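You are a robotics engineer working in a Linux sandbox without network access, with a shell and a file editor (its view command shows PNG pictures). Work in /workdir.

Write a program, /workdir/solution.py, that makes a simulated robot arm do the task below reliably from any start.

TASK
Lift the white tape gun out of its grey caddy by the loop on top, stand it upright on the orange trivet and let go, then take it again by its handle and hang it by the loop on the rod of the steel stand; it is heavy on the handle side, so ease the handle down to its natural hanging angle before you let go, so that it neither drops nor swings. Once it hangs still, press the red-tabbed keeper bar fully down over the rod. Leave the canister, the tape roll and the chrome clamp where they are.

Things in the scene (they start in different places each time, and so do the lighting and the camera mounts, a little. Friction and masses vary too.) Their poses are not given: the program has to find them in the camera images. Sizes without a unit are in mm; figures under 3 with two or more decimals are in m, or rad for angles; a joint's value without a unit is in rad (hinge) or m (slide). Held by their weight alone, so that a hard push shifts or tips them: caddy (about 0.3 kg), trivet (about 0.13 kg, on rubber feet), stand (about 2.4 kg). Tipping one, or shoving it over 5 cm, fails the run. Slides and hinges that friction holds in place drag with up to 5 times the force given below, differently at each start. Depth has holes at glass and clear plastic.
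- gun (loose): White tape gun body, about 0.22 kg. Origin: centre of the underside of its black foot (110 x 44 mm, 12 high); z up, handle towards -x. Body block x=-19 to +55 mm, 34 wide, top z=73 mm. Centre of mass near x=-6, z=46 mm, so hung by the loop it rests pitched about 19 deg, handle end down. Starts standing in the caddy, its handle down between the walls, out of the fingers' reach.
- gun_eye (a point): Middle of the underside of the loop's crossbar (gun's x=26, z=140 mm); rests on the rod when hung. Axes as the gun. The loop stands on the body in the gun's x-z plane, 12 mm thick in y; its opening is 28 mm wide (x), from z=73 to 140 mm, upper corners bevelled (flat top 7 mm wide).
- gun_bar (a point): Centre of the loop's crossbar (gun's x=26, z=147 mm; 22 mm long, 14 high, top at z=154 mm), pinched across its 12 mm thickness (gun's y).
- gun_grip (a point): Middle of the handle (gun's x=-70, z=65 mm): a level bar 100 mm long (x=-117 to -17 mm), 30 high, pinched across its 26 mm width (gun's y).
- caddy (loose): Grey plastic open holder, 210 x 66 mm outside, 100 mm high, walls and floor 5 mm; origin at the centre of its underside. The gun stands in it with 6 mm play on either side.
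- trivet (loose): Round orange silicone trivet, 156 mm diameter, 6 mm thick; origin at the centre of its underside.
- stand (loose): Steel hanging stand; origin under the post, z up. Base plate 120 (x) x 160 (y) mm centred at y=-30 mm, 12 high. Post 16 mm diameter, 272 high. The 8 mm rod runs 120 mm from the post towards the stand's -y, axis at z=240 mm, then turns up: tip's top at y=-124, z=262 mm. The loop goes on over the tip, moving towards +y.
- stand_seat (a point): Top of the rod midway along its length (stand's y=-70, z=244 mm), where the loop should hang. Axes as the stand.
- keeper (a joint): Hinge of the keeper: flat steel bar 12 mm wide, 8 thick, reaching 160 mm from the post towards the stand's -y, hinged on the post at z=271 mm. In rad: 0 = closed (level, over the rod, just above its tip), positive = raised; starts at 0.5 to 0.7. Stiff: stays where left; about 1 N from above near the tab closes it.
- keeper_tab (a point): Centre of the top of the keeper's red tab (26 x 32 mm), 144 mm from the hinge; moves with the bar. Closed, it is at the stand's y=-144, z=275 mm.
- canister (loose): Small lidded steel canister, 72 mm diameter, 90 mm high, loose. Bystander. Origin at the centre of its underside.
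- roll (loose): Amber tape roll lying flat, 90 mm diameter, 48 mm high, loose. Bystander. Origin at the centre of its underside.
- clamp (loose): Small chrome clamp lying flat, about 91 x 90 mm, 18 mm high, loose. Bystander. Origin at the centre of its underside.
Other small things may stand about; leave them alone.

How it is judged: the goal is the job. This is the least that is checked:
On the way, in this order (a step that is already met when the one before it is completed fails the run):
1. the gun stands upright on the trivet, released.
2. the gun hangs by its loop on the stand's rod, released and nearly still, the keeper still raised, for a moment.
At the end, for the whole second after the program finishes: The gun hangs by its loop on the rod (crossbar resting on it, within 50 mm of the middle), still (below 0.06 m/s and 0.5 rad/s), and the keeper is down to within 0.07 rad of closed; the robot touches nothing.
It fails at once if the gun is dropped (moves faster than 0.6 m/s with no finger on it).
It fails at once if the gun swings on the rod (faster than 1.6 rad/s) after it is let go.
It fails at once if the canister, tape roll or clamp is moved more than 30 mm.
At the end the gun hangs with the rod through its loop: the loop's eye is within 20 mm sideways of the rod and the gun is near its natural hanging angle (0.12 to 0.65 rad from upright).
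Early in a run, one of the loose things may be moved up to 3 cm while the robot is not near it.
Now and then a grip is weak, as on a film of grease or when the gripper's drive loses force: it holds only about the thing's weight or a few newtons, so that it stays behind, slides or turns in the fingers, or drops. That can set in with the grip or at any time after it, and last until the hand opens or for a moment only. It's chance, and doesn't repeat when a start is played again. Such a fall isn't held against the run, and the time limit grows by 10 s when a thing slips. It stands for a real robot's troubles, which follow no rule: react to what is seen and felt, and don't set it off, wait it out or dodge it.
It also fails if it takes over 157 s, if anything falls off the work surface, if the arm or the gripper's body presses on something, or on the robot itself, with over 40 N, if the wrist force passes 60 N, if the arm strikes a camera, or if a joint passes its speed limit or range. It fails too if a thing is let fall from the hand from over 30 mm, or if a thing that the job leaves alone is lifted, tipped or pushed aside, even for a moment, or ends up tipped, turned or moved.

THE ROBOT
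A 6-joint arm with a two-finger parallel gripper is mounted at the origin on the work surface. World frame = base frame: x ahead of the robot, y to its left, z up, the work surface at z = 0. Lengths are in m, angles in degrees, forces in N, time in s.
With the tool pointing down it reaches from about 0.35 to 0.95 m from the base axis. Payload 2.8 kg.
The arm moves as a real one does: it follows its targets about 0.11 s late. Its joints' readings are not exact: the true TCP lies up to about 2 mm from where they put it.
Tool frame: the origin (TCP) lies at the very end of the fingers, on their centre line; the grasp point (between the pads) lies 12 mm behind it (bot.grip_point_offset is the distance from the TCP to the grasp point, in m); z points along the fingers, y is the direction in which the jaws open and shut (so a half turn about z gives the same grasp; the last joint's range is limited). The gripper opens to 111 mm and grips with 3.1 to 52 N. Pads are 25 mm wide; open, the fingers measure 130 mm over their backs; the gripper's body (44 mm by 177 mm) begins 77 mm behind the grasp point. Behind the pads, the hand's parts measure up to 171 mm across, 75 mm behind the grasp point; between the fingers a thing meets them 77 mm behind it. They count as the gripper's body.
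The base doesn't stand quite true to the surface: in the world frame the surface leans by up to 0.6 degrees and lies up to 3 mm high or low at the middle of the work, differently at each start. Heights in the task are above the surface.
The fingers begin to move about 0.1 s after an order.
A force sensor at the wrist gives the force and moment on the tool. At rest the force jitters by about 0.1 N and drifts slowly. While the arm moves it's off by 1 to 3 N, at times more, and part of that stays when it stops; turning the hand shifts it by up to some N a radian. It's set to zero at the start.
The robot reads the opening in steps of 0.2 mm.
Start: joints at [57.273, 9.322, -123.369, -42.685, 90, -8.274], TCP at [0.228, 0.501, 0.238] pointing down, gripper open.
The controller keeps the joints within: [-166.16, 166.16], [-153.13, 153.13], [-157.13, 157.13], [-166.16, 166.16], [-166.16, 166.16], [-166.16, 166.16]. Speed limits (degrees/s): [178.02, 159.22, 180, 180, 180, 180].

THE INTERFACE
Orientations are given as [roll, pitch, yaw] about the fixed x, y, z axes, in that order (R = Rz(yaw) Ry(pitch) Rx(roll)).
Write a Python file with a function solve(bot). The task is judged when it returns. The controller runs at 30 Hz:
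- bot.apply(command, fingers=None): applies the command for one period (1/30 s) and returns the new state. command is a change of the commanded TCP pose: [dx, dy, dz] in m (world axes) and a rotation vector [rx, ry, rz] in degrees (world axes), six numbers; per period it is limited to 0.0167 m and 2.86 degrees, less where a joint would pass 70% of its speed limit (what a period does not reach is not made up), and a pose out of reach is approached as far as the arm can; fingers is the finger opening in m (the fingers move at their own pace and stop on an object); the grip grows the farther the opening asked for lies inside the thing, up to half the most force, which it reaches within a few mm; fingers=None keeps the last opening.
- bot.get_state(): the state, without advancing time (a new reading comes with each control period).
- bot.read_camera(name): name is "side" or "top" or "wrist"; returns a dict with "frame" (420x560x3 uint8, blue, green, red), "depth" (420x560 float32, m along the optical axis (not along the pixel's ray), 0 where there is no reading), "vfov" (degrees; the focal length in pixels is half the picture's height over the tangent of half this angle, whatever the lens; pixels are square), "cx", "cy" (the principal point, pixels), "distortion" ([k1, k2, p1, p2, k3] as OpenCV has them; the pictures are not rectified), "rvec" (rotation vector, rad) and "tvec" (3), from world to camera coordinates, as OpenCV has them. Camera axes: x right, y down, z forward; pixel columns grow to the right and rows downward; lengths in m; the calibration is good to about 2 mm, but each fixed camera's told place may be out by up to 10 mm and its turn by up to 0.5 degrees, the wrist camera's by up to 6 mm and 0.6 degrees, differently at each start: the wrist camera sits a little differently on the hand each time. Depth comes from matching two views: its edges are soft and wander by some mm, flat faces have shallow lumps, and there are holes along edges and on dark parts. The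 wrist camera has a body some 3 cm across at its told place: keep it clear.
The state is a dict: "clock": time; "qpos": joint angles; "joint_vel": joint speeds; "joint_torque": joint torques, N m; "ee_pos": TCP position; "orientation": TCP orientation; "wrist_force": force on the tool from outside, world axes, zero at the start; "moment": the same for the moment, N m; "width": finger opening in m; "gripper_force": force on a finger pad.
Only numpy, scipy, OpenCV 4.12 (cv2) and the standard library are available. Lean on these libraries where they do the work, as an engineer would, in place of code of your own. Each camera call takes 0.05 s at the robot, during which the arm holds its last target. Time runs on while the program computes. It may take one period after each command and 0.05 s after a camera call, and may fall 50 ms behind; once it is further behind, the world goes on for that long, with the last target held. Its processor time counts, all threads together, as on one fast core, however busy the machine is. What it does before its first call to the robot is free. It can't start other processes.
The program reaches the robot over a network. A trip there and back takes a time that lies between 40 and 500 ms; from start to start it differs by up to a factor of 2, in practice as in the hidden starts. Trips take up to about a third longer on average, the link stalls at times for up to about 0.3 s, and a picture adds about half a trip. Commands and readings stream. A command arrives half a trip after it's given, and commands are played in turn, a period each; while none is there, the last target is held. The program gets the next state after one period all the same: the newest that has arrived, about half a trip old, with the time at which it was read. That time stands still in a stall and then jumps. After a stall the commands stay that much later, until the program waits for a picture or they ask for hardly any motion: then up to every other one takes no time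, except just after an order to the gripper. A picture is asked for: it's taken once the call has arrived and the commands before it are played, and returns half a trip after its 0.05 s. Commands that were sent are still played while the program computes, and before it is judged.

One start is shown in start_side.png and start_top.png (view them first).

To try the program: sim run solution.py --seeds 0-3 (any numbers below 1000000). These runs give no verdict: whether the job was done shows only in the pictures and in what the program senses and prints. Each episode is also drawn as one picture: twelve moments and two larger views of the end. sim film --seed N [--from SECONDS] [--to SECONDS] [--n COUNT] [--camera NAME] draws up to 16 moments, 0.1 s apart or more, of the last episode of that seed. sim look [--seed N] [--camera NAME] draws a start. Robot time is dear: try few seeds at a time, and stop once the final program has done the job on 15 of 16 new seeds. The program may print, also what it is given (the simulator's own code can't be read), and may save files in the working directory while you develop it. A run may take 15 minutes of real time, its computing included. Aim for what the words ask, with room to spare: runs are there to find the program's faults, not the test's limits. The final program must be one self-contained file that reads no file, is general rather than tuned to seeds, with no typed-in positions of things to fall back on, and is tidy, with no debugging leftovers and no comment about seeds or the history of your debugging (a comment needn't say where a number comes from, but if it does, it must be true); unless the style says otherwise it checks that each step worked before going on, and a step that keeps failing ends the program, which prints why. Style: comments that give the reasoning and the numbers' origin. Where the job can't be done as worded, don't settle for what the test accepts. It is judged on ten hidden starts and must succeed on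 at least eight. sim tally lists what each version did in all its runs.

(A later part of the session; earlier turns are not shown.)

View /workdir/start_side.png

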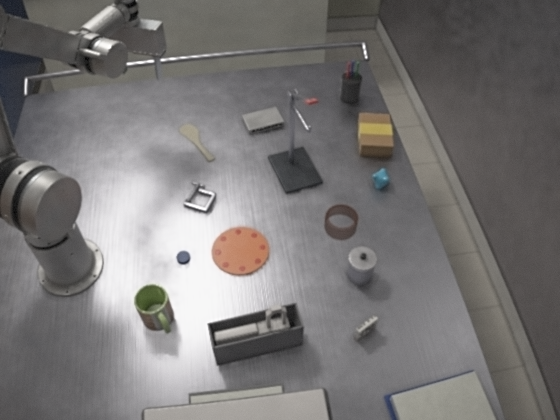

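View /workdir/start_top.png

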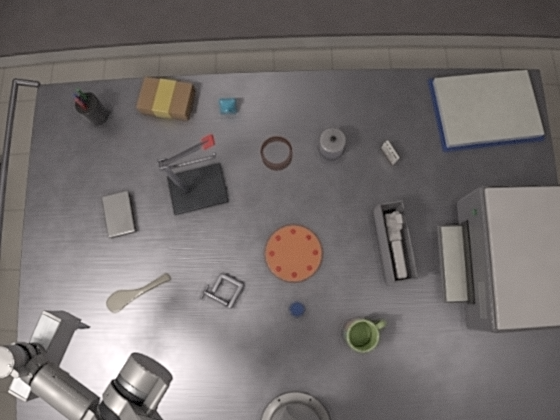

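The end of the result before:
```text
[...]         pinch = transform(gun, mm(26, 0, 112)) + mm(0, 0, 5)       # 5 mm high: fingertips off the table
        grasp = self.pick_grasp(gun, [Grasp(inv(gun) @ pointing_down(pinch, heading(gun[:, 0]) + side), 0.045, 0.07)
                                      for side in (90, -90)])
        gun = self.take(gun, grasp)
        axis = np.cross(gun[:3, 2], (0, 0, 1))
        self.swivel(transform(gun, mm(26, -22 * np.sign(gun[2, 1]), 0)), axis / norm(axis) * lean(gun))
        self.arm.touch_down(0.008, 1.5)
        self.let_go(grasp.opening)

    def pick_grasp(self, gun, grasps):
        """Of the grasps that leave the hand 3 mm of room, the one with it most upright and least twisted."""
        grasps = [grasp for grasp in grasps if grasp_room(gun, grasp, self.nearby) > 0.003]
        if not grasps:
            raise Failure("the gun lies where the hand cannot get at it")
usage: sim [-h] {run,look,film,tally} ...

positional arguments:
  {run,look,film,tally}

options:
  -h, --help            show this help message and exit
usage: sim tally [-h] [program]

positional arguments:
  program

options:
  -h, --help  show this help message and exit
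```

```bash
cd /workdir; sim film --help; sim film --seed 300 --from 0 --to 200 --n 2 --camera top; python3 -c "
import cv2,glob,os
f=max(glob.glob('pics/part_*_300.png'),key=os.path.getmtime);print(f,cv2.imread(f).shape)"
```

```text
usage: sim film [-h] [--seed SEED] [--from START] [--to STOP] [--n N]
                [--camera CAMERA]

options:
  -h, --help       show this help message and exit
  --seed SEED
  --from START
  --to STOP
  --n N
  --camera CAMERA
picture: /workdir/pics/part_3_300.png
pics/part_3_300.png (450, 1200, 3)
```

```bash
cd /workdir; mkdir -p chk; for s in $(seq 300 315); do for c in top side; do f=$(sim film --seed $s --from 0 --to 200 --n 2 --camera $c | sed 's/picture: //'); cp $f chk/${c}_$s.png; done; done
python3 -c "
import cv2,numpy as np
for c in ('top','side'):
  for k in range(2):
    t=[]
    for s in range(300+8*k,308+8*k):
        im=cv2.imread(f'chk/{c}_{s}.png');a,b=[cv2.GaussianBlur(cv2.cvtColor(x,cv2.COLOR_BGR2GRAY),(3,3),0).astype(float) for x in (im[:,:600],im[:,600:])]
        b*=np.median(a/np.maximum(b,1))
        d=np.clip(128+3*(b-a),0,255).astype(np.uint8)
        cv2.putText(d,str(s),(200,30),0,1,255,2);t.append(d[:450,:560])
    cv2.imwrite(f'chk/d_{c}{k}.png',np.vstack([np.hstack(t[i:i+3]+[np.zeros_like(t[0])]*(3-len(t[i:i+3]))) for i in (0,3,6)]))
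"
```

View /workdir/chk/d_top0.png

View /workdir/chk/d_top1.png

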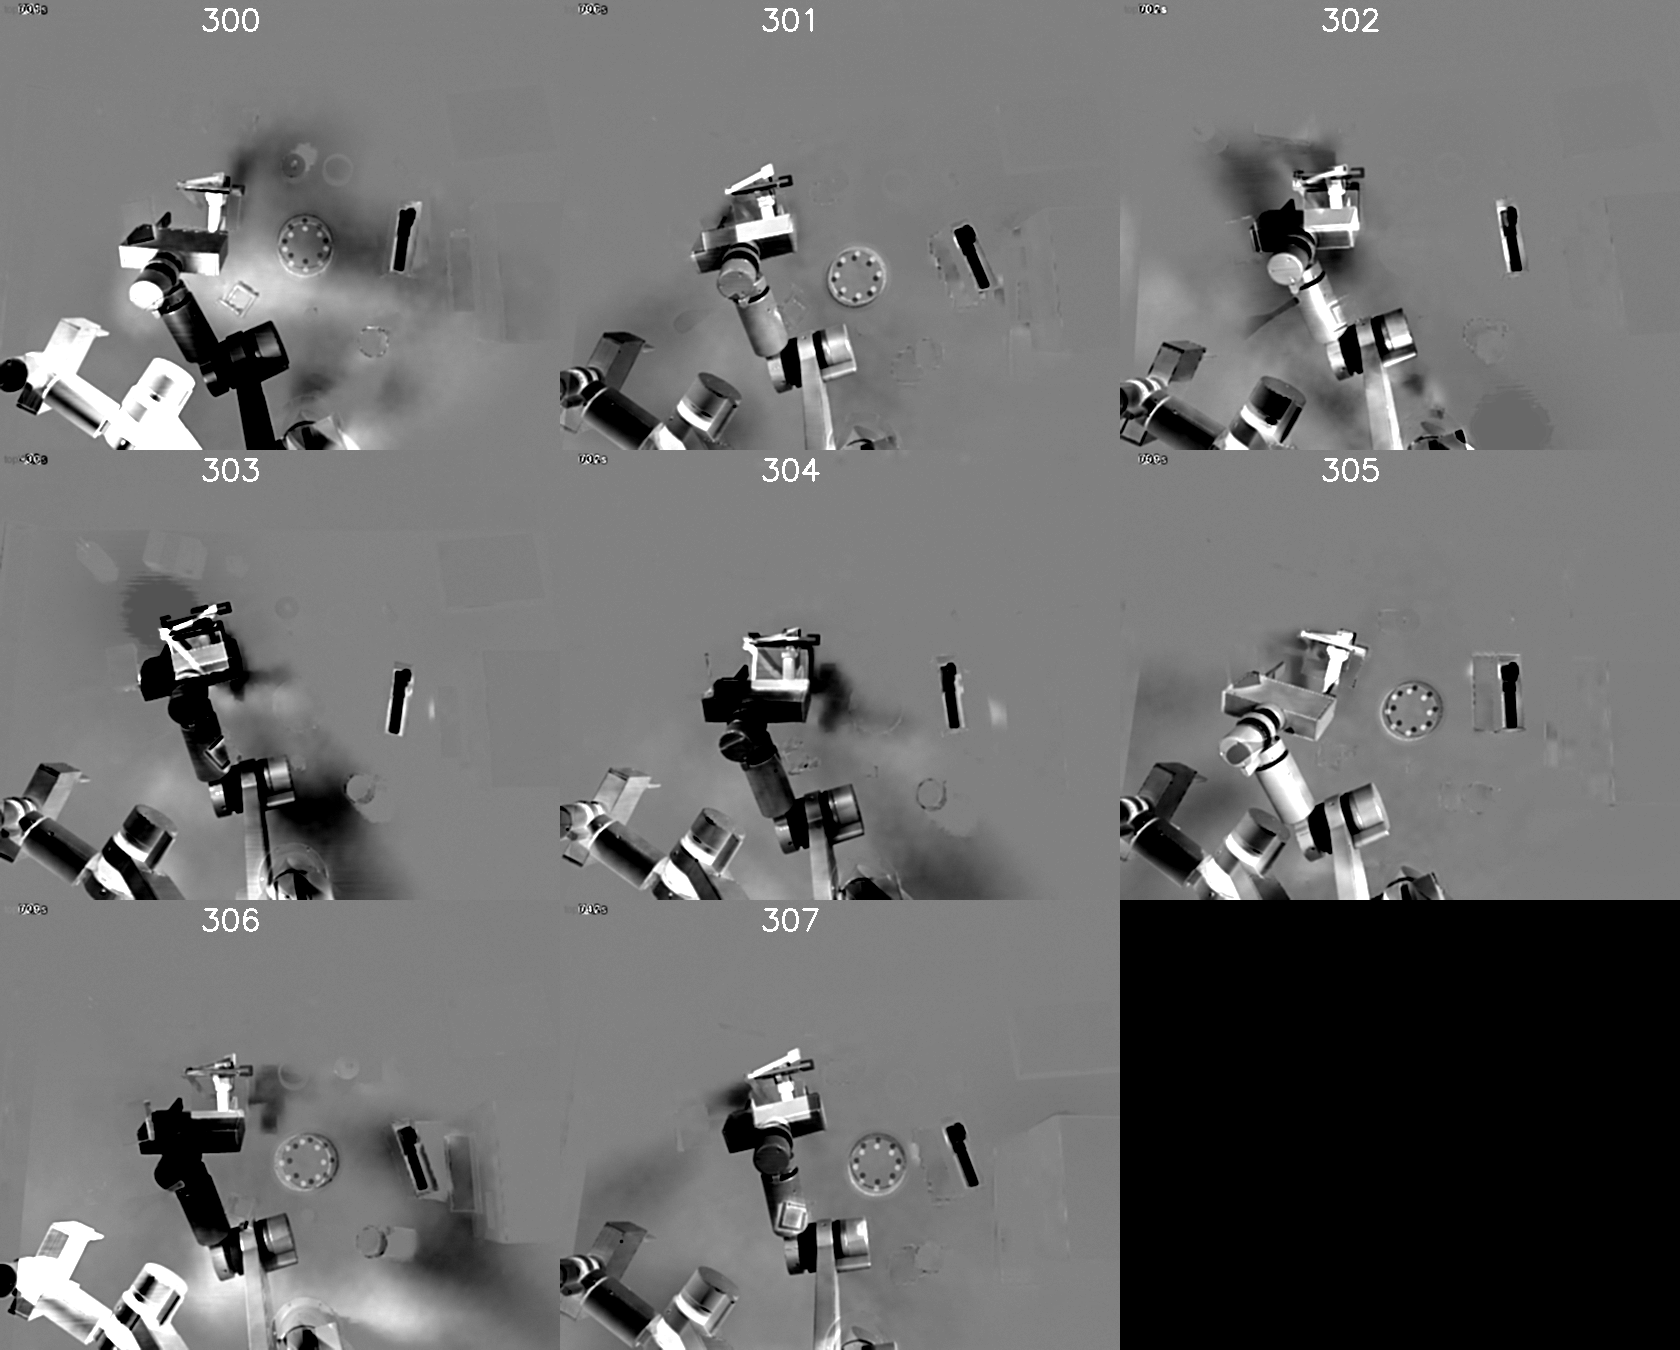

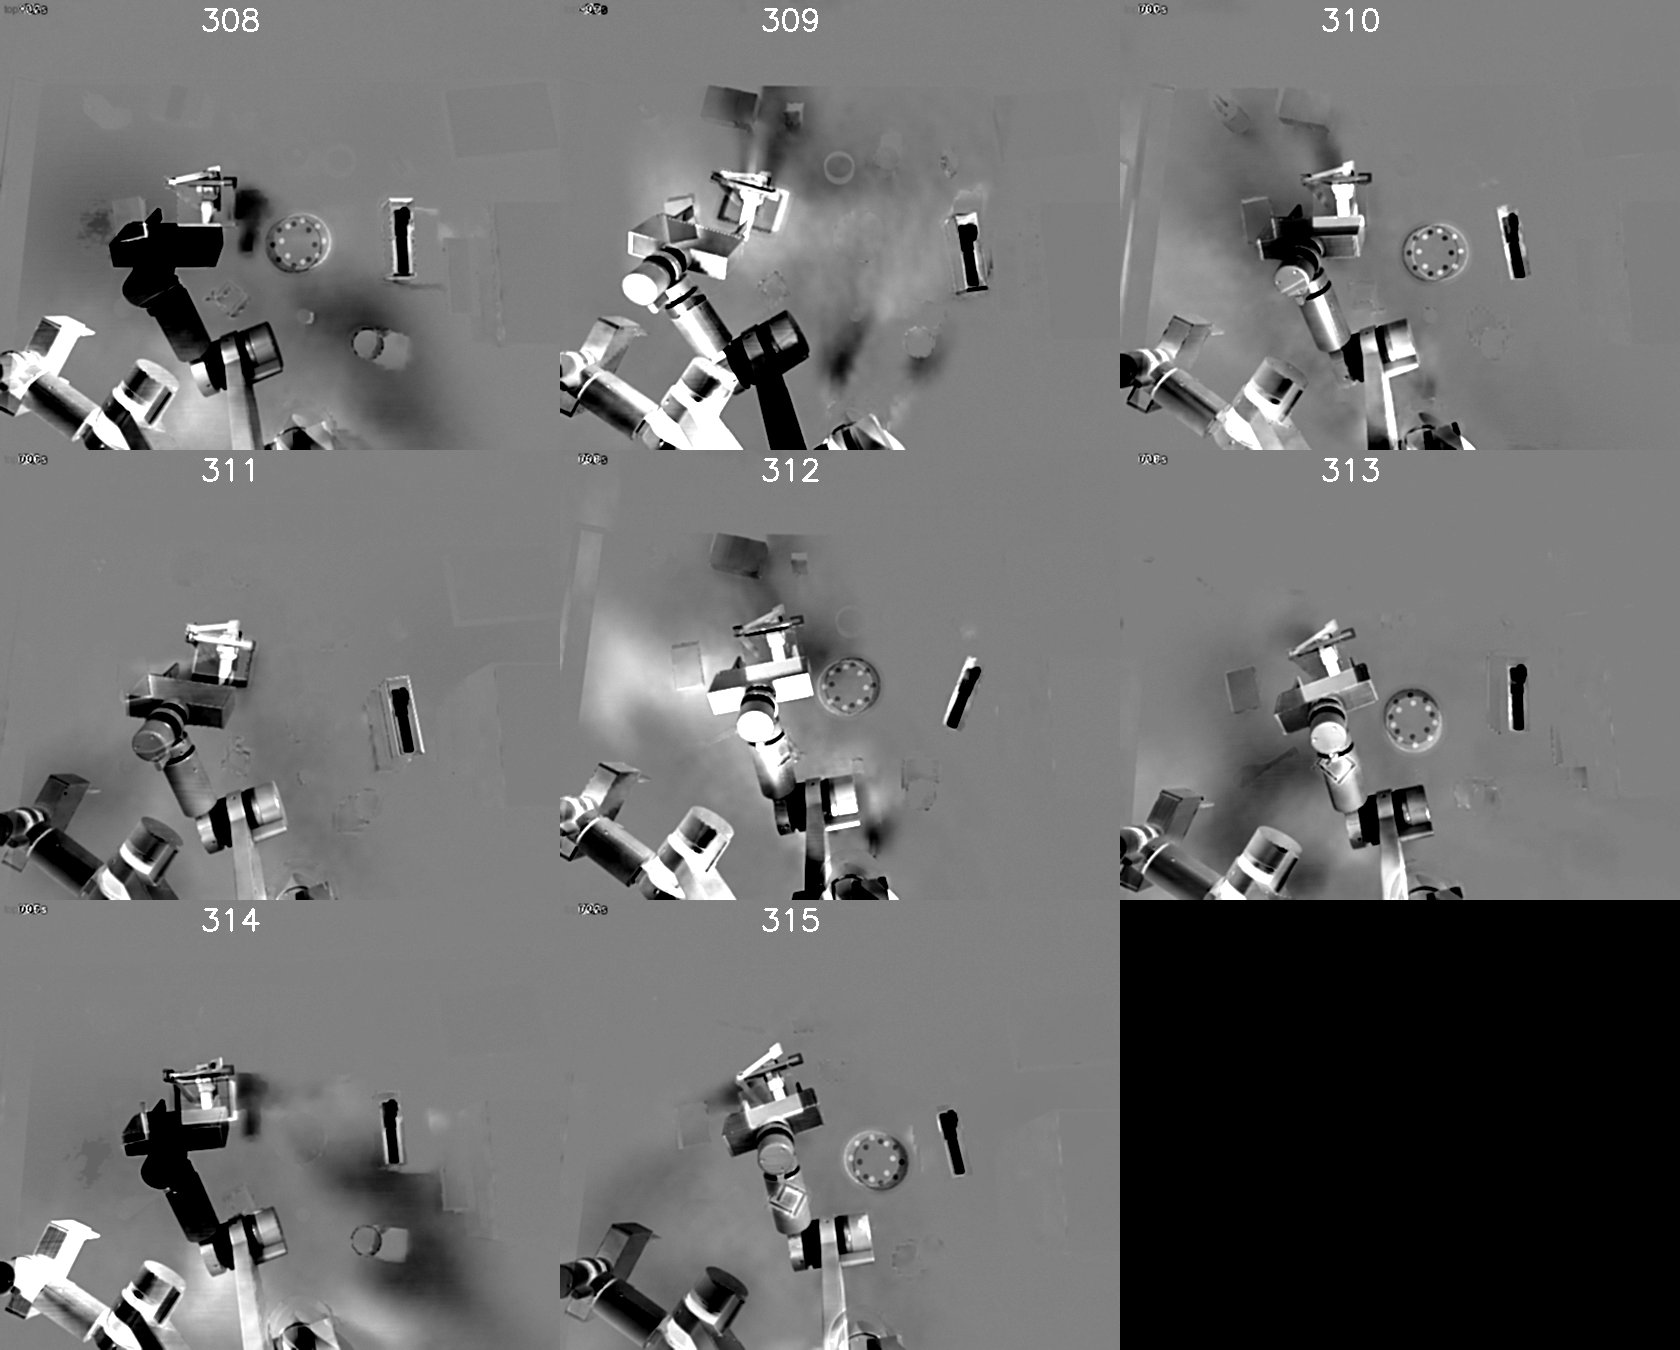

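```bash
cd /workdir; cat > chk/w.py <<'E'
import subprocess,cv2,numpy as np
def two(s,a,b,c):
    f=subprocess.run(f"sim film --seed {s} --from {a} --to {b} --n 2 --camera {c}",shell=True,capture_output=True,text=True).stdout.split()[-1]
    im=cv2.imread(f);return im[:,:600],im[:,600:]
def d(a,b):
    a,b=[cv2.GaussianBlur(cv2.cvtColor(x,cv2.COLOR_BGR2GRAY),(3,3),0).astype(float) for x in (a,b)]
    return np.clip(128+3*(b-a),0,255).astype(np.uint8)
rows=[]
for s in (308,309,311,300):
    r=[]
    for a,b in ((0,4),(4,46),(46,200)):
        x=cv2.resize(d(*two(s,a,b,'top'))[140:330,150:480],None,fx=1.7,fy=1.7)
        cv2.putText(x,f"{s} {a}-{b}",(5,25),0,.8,255,2);r.append(x)
    rows.append(np.hstack(r))
cv2.imwrite('chk/w.png',np.vstack(rows))
E
python3 chk/w.py; sim film --seed 308 --from 13 --to 23 --n 12 --camera side;  sim film --seed 309 --from 13 --to 23 --n 12 --camera side
```

View /workdir/chk/w.png

```text
picture: /workdir/pics/part_48_308.png
picture: /workdir/pics/part_49_309.png
```

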